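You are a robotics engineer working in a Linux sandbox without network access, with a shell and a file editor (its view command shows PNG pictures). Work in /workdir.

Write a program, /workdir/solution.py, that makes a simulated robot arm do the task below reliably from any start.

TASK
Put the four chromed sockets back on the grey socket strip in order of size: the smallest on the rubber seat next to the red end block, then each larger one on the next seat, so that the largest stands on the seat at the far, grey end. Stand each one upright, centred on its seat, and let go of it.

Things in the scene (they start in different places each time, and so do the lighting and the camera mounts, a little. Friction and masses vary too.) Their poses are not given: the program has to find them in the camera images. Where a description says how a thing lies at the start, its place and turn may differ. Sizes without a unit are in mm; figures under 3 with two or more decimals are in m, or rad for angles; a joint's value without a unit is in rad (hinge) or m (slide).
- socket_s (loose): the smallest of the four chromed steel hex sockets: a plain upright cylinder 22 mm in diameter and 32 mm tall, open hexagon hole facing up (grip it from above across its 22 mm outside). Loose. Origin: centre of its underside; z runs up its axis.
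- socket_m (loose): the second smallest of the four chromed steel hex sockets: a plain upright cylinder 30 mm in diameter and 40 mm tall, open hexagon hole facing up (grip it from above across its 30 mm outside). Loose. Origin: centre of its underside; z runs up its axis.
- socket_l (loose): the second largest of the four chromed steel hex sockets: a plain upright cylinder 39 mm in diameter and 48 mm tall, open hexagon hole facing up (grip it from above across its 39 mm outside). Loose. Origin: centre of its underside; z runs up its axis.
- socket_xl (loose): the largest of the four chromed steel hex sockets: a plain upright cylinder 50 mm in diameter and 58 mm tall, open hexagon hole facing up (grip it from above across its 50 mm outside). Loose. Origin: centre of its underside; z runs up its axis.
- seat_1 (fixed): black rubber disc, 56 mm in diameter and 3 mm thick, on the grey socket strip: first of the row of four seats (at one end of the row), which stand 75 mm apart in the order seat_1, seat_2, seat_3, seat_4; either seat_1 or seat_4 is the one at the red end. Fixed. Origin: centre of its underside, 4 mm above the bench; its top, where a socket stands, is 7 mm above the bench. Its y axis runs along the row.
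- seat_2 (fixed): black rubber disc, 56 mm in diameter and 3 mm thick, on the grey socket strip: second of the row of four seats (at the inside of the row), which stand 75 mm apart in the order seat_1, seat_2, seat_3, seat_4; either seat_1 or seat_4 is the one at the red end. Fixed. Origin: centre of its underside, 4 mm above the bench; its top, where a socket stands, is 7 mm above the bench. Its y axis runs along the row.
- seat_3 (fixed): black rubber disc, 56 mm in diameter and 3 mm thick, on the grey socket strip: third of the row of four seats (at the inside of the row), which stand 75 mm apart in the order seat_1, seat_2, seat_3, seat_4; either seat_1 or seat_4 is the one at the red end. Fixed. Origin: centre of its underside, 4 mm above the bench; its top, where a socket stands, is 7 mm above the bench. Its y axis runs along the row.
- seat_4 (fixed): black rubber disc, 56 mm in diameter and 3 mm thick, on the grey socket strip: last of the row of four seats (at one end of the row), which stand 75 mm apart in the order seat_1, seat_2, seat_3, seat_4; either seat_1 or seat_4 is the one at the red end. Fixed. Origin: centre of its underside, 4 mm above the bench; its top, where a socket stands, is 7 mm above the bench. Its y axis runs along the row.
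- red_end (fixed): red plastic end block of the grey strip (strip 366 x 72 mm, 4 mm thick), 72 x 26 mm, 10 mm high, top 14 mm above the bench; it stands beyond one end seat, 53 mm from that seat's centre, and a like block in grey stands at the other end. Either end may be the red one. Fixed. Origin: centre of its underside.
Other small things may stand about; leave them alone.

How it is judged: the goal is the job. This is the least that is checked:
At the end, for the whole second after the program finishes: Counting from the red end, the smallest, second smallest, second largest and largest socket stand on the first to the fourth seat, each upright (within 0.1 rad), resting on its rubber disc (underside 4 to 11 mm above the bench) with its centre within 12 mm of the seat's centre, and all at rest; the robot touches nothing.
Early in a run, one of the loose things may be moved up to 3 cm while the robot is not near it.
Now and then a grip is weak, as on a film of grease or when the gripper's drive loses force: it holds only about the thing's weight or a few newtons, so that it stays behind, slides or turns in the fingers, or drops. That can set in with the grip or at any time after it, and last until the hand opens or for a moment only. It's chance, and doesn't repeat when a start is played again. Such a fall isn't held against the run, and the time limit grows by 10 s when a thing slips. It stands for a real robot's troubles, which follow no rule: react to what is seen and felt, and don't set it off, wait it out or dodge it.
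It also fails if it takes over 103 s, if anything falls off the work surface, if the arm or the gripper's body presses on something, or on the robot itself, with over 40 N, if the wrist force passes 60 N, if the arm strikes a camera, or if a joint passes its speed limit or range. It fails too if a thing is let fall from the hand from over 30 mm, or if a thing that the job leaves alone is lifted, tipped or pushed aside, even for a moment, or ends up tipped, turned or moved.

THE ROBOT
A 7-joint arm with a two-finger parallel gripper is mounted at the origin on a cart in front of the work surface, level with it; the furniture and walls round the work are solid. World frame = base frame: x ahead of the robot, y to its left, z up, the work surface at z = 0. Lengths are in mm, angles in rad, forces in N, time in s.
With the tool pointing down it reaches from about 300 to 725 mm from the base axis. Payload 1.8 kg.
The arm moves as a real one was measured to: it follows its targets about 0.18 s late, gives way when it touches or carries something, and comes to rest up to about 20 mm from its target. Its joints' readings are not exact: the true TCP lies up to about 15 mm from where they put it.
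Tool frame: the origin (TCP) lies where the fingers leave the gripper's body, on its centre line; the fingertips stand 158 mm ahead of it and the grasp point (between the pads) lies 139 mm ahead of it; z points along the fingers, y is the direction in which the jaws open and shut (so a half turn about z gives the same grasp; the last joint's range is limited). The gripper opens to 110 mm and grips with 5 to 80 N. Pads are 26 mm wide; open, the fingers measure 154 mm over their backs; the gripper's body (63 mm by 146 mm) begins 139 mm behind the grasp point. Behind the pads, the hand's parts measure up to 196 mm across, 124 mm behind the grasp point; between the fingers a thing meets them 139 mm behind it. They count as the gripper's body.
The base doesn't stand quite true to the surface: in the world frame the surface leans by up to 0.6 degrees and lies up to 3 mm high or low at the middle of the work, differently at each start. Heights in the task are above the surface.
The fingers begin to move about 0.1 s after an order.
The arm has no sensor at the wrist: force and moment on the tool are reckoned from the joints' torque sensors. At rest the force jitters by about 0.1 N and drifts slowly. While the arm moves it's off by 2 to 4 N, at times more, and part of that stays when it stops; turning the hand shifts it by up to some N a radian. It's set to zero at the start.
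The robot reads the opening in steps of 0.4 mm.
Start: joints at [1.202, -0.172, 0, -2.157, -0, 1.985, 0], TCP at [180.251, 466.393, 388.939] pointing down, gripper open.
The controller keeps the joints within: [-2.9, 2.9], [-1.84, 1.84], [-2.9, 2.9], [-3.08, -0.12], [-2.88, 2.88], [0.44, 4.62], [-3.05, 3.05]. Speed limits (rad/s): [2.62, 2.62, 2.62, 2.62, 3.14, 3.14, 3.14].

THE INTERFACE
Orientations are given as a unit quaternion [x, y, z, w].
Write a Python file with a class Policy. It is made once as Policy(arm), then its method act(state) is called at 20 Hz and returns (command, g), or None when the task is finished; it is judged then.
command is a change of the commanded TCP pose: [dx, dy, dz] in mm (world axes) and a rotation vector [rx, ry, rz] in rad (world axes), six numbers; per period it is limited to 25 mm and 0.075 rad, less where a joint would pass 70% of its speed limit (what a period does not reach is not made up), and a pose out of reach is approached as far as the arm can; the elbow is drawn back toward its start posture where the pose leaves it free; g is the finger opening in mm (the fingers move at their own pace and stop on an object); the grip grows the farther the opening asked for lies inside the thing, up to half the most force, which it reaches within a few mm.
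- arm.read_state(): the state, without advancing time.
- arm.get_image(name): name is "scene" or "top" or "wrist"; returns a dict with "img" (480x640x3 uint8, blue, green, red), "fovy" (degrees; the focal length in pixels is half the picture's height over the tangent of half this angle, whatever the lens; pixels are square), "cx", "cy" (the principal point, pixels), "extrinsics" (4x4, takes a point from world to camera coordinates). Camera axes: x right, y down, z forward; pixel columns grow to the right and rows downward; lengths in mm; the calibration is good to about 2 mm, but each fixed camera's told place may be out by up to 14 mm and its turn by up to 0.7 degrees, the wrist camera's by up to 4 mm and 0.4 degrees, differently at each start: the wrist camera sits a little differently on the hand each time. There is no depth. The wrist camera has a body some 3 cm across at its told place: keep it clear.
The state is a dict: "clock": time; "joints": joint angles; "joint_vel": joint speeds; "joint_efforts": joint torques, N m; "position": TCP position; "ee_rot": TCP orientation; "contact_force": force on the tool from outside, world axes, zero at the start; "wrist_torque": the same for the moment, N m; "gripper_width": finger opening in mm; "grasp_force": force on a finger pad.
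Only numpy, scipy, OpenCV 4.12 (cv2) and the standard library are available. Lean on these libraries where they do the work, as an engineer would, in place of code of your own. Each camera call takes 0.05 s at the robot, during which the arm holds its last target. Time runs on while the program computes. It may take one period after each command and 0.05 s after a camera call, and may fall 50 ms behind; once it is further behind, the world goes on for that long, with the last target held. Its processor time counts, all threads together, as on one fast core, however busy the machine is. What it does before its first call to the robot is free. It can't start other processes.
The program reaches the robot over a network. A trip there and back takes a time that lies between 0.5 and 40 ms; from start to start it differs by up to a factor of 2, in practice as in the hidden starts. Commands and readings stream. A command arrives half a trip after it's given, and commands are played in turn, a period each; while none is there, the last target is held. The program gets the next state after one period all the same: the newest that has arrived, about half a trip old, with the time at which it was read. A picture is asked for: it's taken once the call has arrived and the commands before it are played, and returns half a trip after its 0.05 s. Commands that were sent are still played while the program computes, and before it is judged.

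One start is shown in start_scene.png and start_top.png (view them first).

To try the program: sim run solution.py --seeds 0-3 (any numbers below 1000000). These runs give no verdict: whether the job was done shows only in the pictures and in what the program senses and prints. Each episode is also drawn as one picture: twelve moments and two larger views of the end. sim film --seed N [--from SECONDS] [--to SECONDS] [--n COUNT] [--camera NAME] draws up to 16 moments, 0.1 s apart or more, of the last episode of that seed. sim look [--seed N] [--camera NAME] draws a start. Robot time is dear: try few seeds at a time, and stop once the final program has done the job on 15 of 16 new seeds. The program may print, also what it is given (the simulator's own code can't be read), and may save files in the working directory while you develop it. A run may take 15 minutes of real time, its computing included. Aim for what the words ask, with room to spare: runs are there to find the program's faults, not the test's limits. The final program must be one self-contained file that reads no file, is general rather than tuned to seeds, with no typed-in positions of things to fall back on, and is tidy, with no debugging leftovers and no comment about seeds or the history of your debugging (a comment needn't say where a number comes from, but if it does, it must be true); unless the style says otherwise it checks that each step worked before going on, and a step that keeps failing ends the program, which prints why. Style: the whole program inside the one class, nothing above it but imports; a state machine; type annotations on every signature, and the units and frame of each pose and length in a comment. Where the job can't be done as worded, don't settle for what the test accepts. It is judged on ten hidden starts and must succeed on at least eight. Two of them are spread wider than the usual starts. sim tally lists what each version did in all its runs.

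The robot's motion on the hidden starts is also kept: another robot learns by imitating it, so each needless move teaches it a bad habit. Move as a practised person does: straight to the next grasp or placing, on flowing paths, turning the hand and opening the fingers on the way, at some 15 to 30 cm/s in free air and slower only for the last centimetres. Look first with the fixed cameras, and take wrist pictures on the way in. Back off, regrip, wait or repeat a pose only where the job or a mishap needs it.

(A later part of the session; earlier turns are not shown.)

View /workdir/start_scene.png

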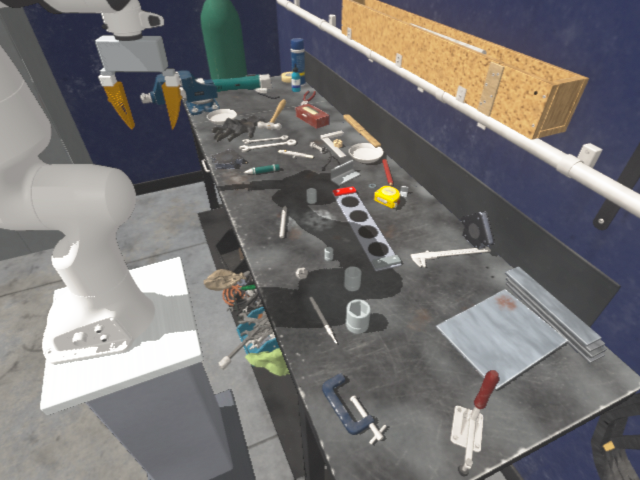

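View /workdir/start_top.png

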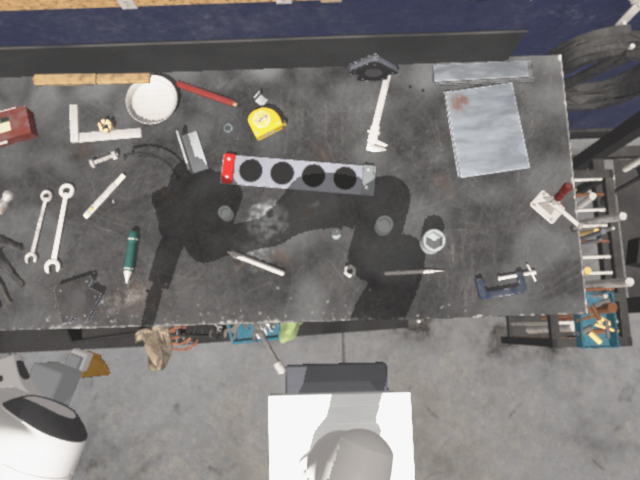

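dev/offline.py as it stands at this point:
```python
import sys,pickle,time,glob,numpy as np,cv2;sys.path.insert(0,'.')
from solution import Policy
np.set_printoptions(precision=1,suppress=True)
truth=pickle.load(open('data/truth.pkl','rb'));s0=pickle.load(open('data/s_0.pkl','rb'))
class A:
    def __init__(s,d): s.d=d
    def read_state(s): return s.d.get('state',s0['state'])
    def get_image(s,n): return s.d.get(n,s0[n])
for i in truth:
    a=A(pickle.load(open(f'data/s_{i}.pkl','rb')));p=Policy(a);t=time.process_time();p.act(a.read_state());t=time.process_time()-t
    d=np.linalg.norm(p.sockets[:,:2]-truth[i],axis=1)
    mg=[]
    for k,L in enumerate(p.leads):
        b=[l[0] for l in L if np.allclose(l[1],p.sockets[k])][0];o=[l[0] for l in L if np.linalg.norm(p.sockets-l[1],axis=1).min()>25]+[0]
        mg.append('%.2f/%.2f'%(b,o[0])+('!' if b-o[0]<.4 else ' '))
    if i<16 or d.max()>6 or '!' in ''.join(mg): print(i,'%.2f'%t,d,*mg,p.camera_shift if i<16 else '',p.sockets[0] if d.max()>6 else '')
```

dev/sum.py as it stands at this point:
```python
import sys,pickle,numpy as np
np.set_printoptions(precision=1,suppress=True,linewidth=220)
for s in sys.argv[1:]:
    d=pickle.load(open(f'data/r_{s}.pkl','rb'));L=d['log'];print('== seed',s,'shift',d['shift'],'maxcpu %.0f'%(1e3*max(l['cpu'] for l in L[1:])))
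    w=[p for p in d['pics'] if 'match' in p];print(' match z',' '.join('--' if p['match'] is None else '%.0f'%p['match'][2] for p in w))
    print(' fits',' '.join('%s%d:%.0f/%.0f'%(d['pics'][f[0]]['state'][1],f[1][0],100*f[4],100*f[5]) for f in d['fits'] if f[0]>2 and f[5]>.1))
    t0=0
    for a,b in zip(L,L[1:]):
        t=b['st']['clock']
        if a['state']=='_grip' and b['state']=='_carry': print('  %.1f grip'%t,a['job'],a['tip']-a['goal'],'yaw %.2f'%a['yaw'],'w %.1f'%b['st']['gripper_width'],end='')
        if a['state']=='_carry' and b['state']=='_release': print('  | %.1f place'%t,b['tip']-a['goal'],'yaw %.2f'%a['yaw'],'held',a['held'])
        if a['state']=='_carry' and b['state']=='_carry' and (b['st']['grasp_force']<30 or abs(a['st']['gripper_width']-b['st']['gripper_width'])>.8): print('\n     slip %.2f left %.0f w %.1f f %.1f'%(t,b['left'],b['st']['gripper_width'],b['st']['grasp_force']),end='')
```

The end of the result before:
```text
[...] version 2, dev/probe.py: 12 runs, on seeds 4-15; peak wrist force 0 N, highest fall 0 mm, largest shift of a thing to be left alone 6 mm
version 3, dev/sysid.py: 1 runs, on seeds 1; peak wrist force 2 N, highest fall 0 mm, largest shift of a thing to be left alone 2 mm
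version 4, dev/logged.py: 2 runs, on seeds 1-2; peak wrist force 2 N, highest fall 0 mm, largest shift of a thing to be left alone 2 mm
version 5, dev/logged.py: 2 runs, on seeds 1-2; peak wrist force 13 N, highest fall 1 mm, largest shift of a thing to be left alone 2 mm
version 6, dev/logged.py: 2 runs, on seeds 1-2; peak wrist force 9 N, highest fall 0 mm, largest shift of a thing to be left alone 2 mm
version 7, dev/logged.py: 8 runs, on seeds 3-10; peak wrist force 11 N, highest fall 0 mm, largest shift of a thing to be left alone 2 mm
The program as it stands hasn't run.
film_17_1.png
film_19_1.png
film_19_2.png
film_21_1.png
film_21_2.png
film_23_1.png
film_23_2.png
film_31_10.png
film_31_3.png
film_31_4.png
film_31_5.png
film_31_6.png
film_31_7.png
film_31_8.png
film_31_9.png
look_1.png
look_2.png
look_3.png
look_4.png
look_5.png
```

View /workdir/pics/film_31_4.png

View /workdir/pics/film_31_8.png

```bash
cd /workdir && export OMP_NUM_THREADS=1; python dev/offline.py; python dev/sum.py 3 4 5 6 7 8 9 10
```

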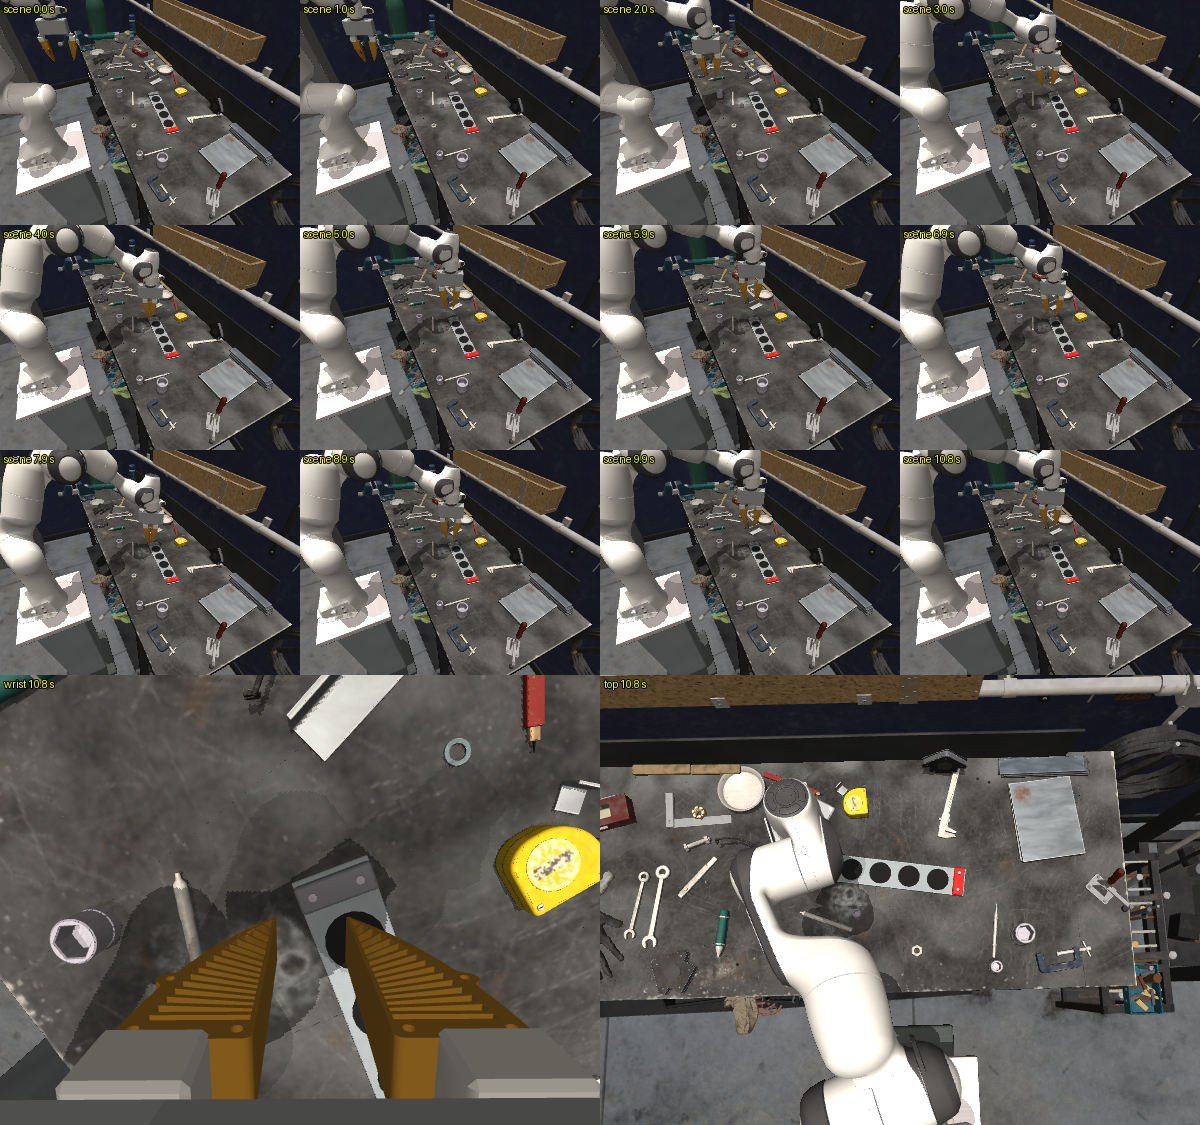

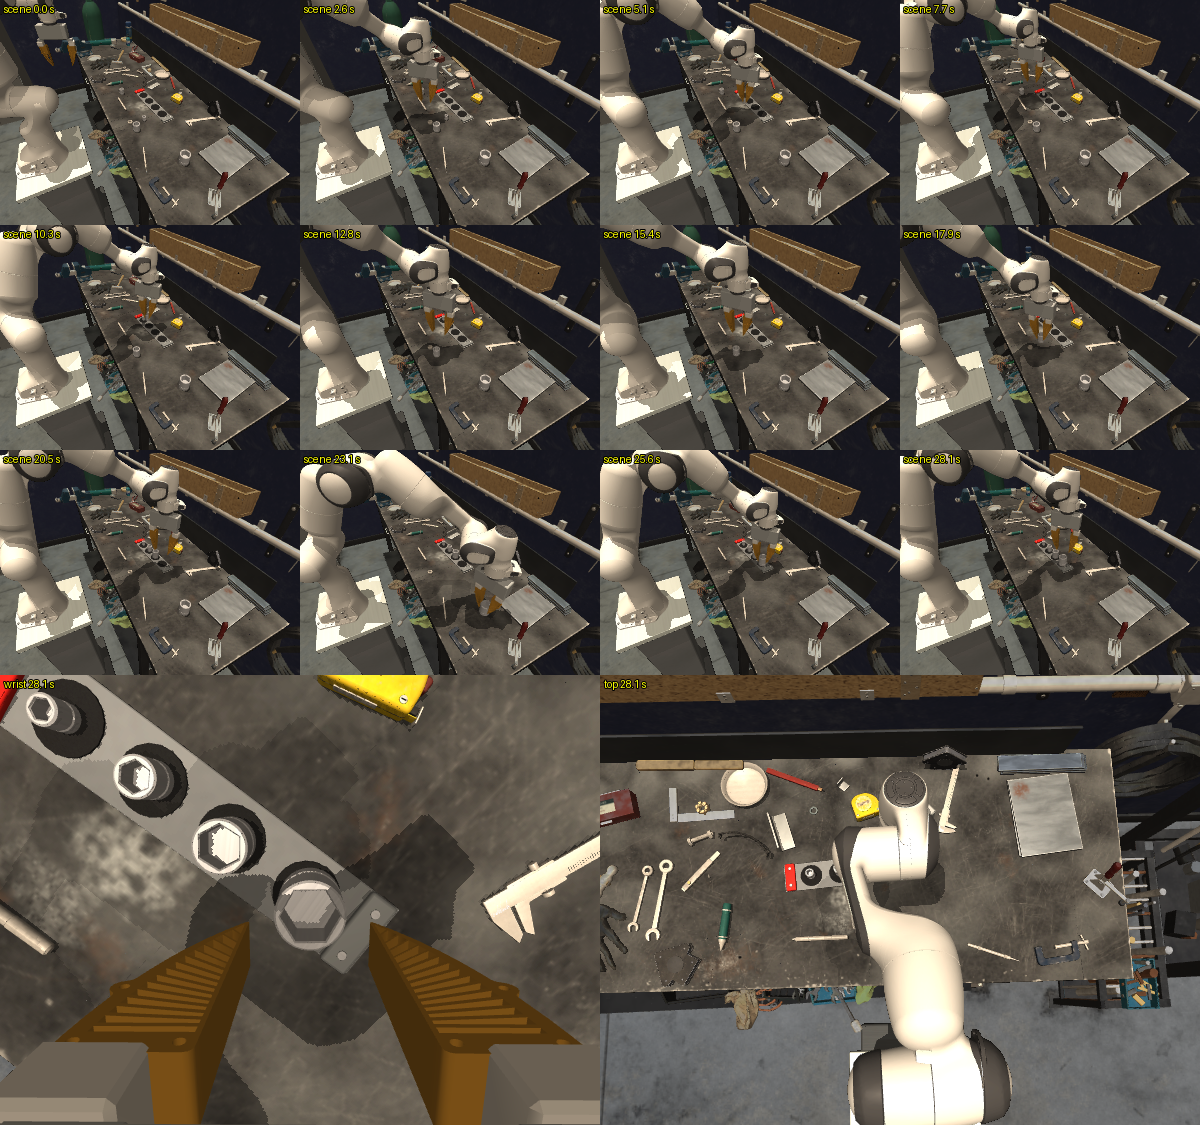

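```text
0 0.30 [1.1 1.4 1.1 1.4] 1.67/0.79  1.64/0.99  1.84/0.00  1.82/0.73  [0.9 1.1 0.3] 
1 0.30 [2.1 2.1 4.  3.2] 1.74/0.76  1.95/0.70  2.24/0.75  1.69/0.66  [-2.7  0.3  0.5] 
2 0.29 [2.7 2.7 1.1 0.7] 1.48/0.81  1.97/0.99  1.93/0.00  1.87/0.55  [1.  0.9 2. ] 
3 0.29 [0.7 2.2 1.4 1.4] 1.32/0.77  1.76/0.00  1.86/0.00  2.01/0.62  [ 0.1 -1.  -0.7] 
4 0.29 [4.3 3.6 2.5 4. ] 0.98/0.85! 2.03/1.02  1.77/0.00  1.99/0.72  [ 0.3 -2.9  2.8] 
5 0.28 [2.2 3.2 4.  2.8] 1.38/0.00  1.63/0.00  1.90/0.00  1.87/0.66  [ 1.3 -4.5  0.8] 
6 0.29 [1.1 1.4 1.4 1.4] 1.79/0.80  2.10/0.00  1.89/0.00  1.70/0.69  [ 1.3 -0.3 -2.2] 
7 0.30 [1.1 0.7 1.1 1.4] 1.21/0.84! 1.38/0.00  1.70/0.78  1.84/0.70  [-0.7 -0.5 -0.3] 
8 0.29 [1.1 1.1 1.1 0.7] 1.69/0.74  1.79/0.00  1.78/0.00  2.00/0.66  [-0.9  0.1 -0.1] 
9 0.29 [1.4 1.1 1.1 1.1] 1.59/0.86  1.83/0.77  2.01/0.00  1.94/0.68  [ 2.  -1.5 -0.8] 
10 0.29 [2.5 1.1 0.7 2.1] 1.62/0.87  1.60/0.00  2.11/0.73  1.88/0.58  [-2.7  0.2  3.2] 
11 0.29 [1.1 0.7 2.1 2.1] 1.81/0.94  1.86/0.79  1.71/0.70  2.12/0.65  [1.9 1.  2.7] 
12 0.29 [1.1 0.7 0.7 2.1] 1.65/1.01  1.51/0.00  1.65/0.79  1.36/0.69  [-0.4 -2.1 -2.3] 
13 0.29 [2.1 2.1 1.4 0.7] 1.69/0.76  1.81/0.00  2.19/0.00  1.89/0.68  [ 2.5 -1.3 -1. ] 
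14 0.29 [0.7 0.7 0.7 1.1] 1.87/0.87  1.83/0.00  1.64/0.00  1.82/0.77  [0.8 0.3 0.5] 
15 0.29 [1.1 1.1 0.7 1.1] 1.29/0.78  1.94/0.00  1.82/0.00  1.76/0.72  [-3.6 -0.8 -2.3] 
101 0.30 [6.5 2.2 2.1 7.3] 1.92/0.79  1.76/1.00  1.57/0.67  1.56/0.63   [ 524.5 -337.     0. ]
109 0.29 [2.1 2.1 4.  2.5] 0.98/0.74! 1.74/0.74  2.05/0.77  1.70/0.00   
138 0.28 [1.1 9.9 1.4 1.1] 1.74/0.95  1.76/0.70  1.97/0.80  1.50/0.71   [ 395.5 -277.     0. ]
145 0.29 [ 2.1  2.2  2.1 14. ] 1.95/1.00  1.41/0.98  1.73/0.00  1.70/0.70   [ 400.  -254.5    0. ]
158 0.28 [0.7 1.1 0.7 1.1] 1.80/0.76  0.95/0.71! 2.07/0.79  1.71/0.64   
== seed 3 shift [ 0.1 -1.  -0.7] maxcpu 37
 match z 6 5 6 7 10 6 7 6 6 4 4 4 4 5 6 6 5 6 6 6
 fits r11:77/100 r11:94/100 c11:42/45 c11:39/45 c27:73/75 r11:94/100 r27:48/71 r15:89/100 r15:89/100 c15:51/56 c15:43/54 c27:69/69 r15:86/100 r27:60/60 r19:22/25 r25:80/100 r19:90/100 r25:82/100 c19:49/59 c19:43/58 c27:98/100 r19:80/100 r27:62/62 r25:80/100 r25:86/98 c25:49/63 c25:51/63 c27:62/62 l25:75/100 l27:0/23
  3.6 grip 0 [ 1.4 -0.6  0. ] yaw 0.65 w 18.1  | 6.4 place [0.9 2.8 2.3] yaw 0.60 held [ -0.6   0.1 172.2]
  10.6 grip 1 [ 0.6  0.  -0.3] yaw 0.57 w 26.5  | 13.7 place [0.1 2.3 3.3] yaw 0.55 held [  0.3   0.2 174.6]
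  16.7 grip 2 [ 0.5 -0.2 -0. ] yaw -0.38 w 35.9  | 19.4 place [0.2 0.1 2.4] yaw -0.35 held [ -0.6   0.1 179. ]
  22.7 grip 3 [ 0.2 -0.4  0.3] yaw -0.37 w 47.2  | 25.6 place [ 0.2 -0.7  1.7] yaw -0.48 held [ -0.1   0.2 183.1]
== seed 4 shift [ 0.2 -2.9  3.2] maxcpu 34
 match z 7 8 8 8 7 6
 fits r11:56/100 r11:57/100 s11:40/100 s11:53/100 r11:51/100 r11:48/100 r11:49/96 s11:42/100 s11:44/100
== seed 5 shift [ 1.3 -4.8  0.7] maxcpu 38
 match z 6 5 6 6 5 6 6 7 5 5 3 4 -- 9 4 4 3 -- 7 5 3 3 6 3 2
 fits r11:75/100 r11:68/100 c11:32/47 c27:60/62 c11:38/47 c27:100/100 r11:94/100 r27:62/65 r15:80/100 r15:95/100 c15:43/54 c15:43/54 c27:35/35 r15:87/100 r27:52/60 r19:83/100 r19:64/95 c19:37/63 c19:32/48 s19:77/100 r19:67/100 r19:72/100 c19:49/61 c19:57/61 c27:73/98 r19:78/100 r27:58/60 r25:85/100 r25:71/100 c25:57/65 c27:0/19 c25:58/66 c27:35/35 l25:81/100 l27:38/38
  3.7 grip 0 [ 1.5  0.  -0.5] yaw 0.39 w 18.5  | 5.8 place [ 1.3 -1.  -3.4] yaw 0.39 held [ -2.6   0.4 174.8]
  8.5 grip 1 [0.5 0.6 1.7] yaw 0.43 w 26.8  | 11.4 place [ 0.5 -0.2 -2.7] yaw 0.41 held [ -0.5   0.4 175.9]
  14.5 grip 2 [-0.4 -1.2  1.2] yaw 0.27 w 35.9
     slip 14.71 left 369 w 35.9 f 16.4
     slip 14.76 left 358 w 37.4 f 6.4
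     slip 14.81 left 345 w 37.4 f 5.7
     slip 14.86 left 331 w 37.4 f 5.6
     slip 14.91 left 318 w 37.0 f 5.5
     slip 15.04 left 304 w 25.3 f 0.0  17.8 grip 2 [-0.  -0.4 -0.2] yaw 0.26 w 35.5  | 20.6 place [-0.2 -0.  -4.3] yaw 0.26 held [  1.5   0.2 179.3]
  23.4 grip 3 [-0.3 -0.8  0.1] yaw 0.22 w 46.9  | 25.3 place [ 1.  -0.8 -2.3] yaw 0.33 held [  1.    0.1 183.9]
== seed 6 shift [ 1.3 -0.3 -2.2] maxcpu 32
 match z 10 9 10 8 9 8 9 7 7 7 7 8 7 7 8 8 8 9 7 7
 fits r11:90/100 r11:70/82 c11:47/47 c27:0/23 c11:42/47 c27:52/52 r11:96/100 r27:71/71 r19:61/72 r15:76/86 r19:53/60 c15:43/58 c15:53/61 c27:98/100 r15:82/100 r27:67/67 r19:24/30 r19:86/100 c19:57/62 c27:42/42 c19:54/62 c27:98/100 r19:73/100 r27:62/62 r25:85/100 r25:86/99 c25:57/64 c25:58/65 c27:50/50 l25:76/100
  3.5 grip 0 [0.6 1.9 0.1] yaw 1.17 w 18.5  | 6.1 place [ 0.8  2.  -1. ] yaw 0.99 held [ -2.2  -0.1 174. ]
  9.1 grip 1 [-0.4 -1.9  3.6] yaw 0.47 w 26.5  | 11.7 place [ 0.3 -0.4 -2.7] yaw 0.48 held [  1.5   0.5 181.8]
  14.8 grip 2 [-0.3 -1.1  0.2] yaw 0.44 w 35.9  | 17.0 place [0.5 0.1 1. ] yaw 0.41 held [  1.9  -0.1 179.3]
  20.1 grip 3 [-0.3  1.2 -0. ] yaw 0.40 w 47.2  | 22.8 place [0.9 0.1 0.4] yaw 0.40 held [  0.1  -0.  182.2]
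== seed 7 shift [-0.7 -0.5 -0.3] maxcpu 35
 match z 10 8 8 9 9 9 7 9 10 10 7 6 6 11 9 7 9 9 10 11
 fits r11:84/100 r15:78/100 r11:96/100 r15:82/100 c11:44/47 c11:42/44 c27:100/100 r11:95/100 r27:62/69 r15:89/100 r15:81/92 c15:48/56 c15:42/56 c27:98/100 r15:87/100 r27:48/56 r19:20/28 r19:80/100 c19:57/61 c19:44/61 c27:100/100 r19:80/100 r27:65/65 r25:46/54 r25:84/100 c25:47/66 c25:37/66 c27:100/100 l25:72/100 l27:35/35
  3.6 grip 0 [ 2.  -2.  -0.1] yaw 0.46 w 18.5  | 5.8 place [0.2 0.6 1.6] yaw 0.46 held [ -1.1  -0.1 171.5]
  9.0 grip 1 [ 0.4  0.3 -0.1] yaw 0.47 w 26.8  | 11.2 place [ 1.  -0.4 -0.1] yaw 0.48 held [  0.5  -0.1 173.8]
  14.6 grip 2 [-0.6 -2.  -0.3] yaw 0.37 w 35.9  | 17.7 place [ 0.7 -0.2  0.5] yaw 0.70 held [  2.1   0.3 179.4]
  20.7 grip 3 [-0.5 -0.6  1. ] yaw 0.54 w 47.2  | 23.8 place [ 0.8  0.3 -0.3] yaw 0.76 held [  1.3  -0.4 184.4]
== seed 8 shift [-0.9  0.1 -0.2] maxcpu 31
 match z 4 1 6 5 5 5 4 4 7 4 7 5 4 6 6 6 6 4 3 6 7 2 3 6 7
 fits r11:68/100 r11:63/85 r19:88/100 c11:40/40 c11:30/51 c11:29/51 c27:90/100 r11:94/100 r27:69/69 r15:88/100 r15:67/85 c15:43/51 c27:0/23 c15:38/53 c27:77/77 r15:78/100 r27:60/60 r19:88/100 r19:88/100 c19:42/62 c19:41/72 s19:89/100 r19:91/100 r19:80/100 c19:57/61 c19:56/62 c27:98/100 r19:69/100 r27:62/62 r25:88/98 c25:45/63 c25:51/65 c27:77/100 l25:66/100 l27:46/46
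  4.2 grip 0 [ 0.8  0.3 -1.2] yaw 0.85 w 18.5
     slip 4.36 left 276 w 18.1 f 16.5
     slip 4.41 left 265 w 20.0 f 5.3
     slip 4.46 left 252 w 16.3 f 40.1  | 6.5 place [-0.2  0.8 -0.5] yaw 0.83 held [ -0.2   0.1 171.3]
  8.7 grip 1 [ 0.4 -1.   2.7] yaw 0.80 w 25.3  | 11.0 place [ 0.9 -0.5 -1.7] yaw 0.77 held [  0.9   0.3 177.6]
  13.7 grip 2 [-1.4 -0.4  3. ] yaw 0.73 w 34.8
     slip 13.93 left 263 w 35.2 f 26.5
     slip 13.97 left 252 w 35.9 f 19.1
     slip 14.03 left 239 w 35.9 f 18.3
     slip 14.07 left 226 w 35.5 f 18.2
     slip 14.12 left 212 w 35.2 f 18.2
     slip 14.25 left 199 w 24.6 f 0.0  17.1 grip 2 [-0.1 -0.7 -0.3] yaw 0.75 w 34.8  | 19.2 place [-1.5 -0.4  1.9] yaw 0.75 held [  1.8  -0.2 178.7]
  22.9 grip 3 [0.8 0.5 0.3] yaw 0.33 w 46.5  | 25.6 place [-0.  -1.   1.6] yaw 0.72 held [  1.9  -0.3 180. ]
== seed 9 shift [ 2.  -1.5 -0.8] maxcpu 38
 match z 2 3 5 8 9 9 5 2 1 4 4 6 8 8 4 8 5 5 7 3 6
 fits r11:75/100 r15:72/100 r19:34/69 r11:51/75 r15:66/100 c11:35/45 c27:92/100 c11:44/48 c27:90/100 r11:83/100 r27:65/69 r15:70/100 r15:56/87 c15:47/57 c27:83/100 c15:47/57 c27:98/100 r15:77/100 r27:60/62 r19:72/100 r19:73/100 c19:48/63 c19:46/62 c19:52/62 c27:83/100 r19:67/100 r27:60/62 r25:79/100 r25:61/95 c25:48/63 c25:47/63 c27:73/73 l25:64/100 l27:0/21
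  4.8 grip 0 [ 1.4 -1.1 -1.6] yaw 0.61 w 18.5  | 6.9 place [ 1.4  0.4 -4.1] yaw 0.58 held [ -0.3  -0.1 170.7]
  9.3 grip 1 [-0.2 -0.4  0. ] yaw 0.56 w 26.8  | 11.1 place [-0.4 -0.9  1.7] yaw 0.54 held [  1.   -0.1 177.2]
  14.2 grip 2 [-1.  -1.6 -0.7] yaw 0.39 w 36.3
     slip 14.78 left 295 w 34.8 f 40.0  | 17.0 place [ 1.1  0.1 -0.6] yaw 0.45 held [  2.9  -0.4 178.3]
  20.6 grip 3 [-0.7  1.2 -0.7] yaw 0.47 w 46.5  | 23.1 place [ 1.6 -0.5  0.4] yaw 0.57 held [ -1.4  -0.1 183.6]
== seed 10 shift [-2.7  0.2  3.2] maxcpu 28
 match z 8 9 9 8 9 8 8 8 8 8 9 9 9 9 7 7 7 6 8 8
 fits r11:91/100 r11:84/90 c11:43/43 c11:43/47 c27:44/48 r11:97/100 r27:69/71 r15:92/100 r15:96/100 c15:57/57 c15:48/56 c27:65/65 r15:91/100 r27:62/62 r19:59/67 r19:86/100 c19:59/59 c19:49/62 c27:100/100 r19:81/100 r27:65/65 r25:95/100 r25:95/100 c25:59/64 c25:55/65 c27:100/100 l25:81/100
  3.1 grip 0 [0.9 0.8 0. ] yaw 1.20 w 18.5  | 6.6 place [ 1.3  0.  -1.9] yaw 0.67 held [ -1.2   0.1 172.3]
  9.6 grip 1 [-1.7  0.9  2.6] yaw 1.01 w 26.8  | 12.2 place [ 0.6  0.1 -0.1] yaw 0.79 held [  1.8   0.1 176.3]
  15.1 grip 2 [-0.3 -1.7 -0.3] yaw 0.41 w 35.9  | 17.8 place [ 0.8 -0.  -1.2] yaw 0.40 held [  1.3   0.1 180.5]
  20.5 grip 3 [ 0.3  0.2 -0.1] yaw 0.35 w 47.2  | 23.1 place [ 0.9  1.  -1.3] yaw 0.35 held [ -0.4   0.4 184. ]
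```

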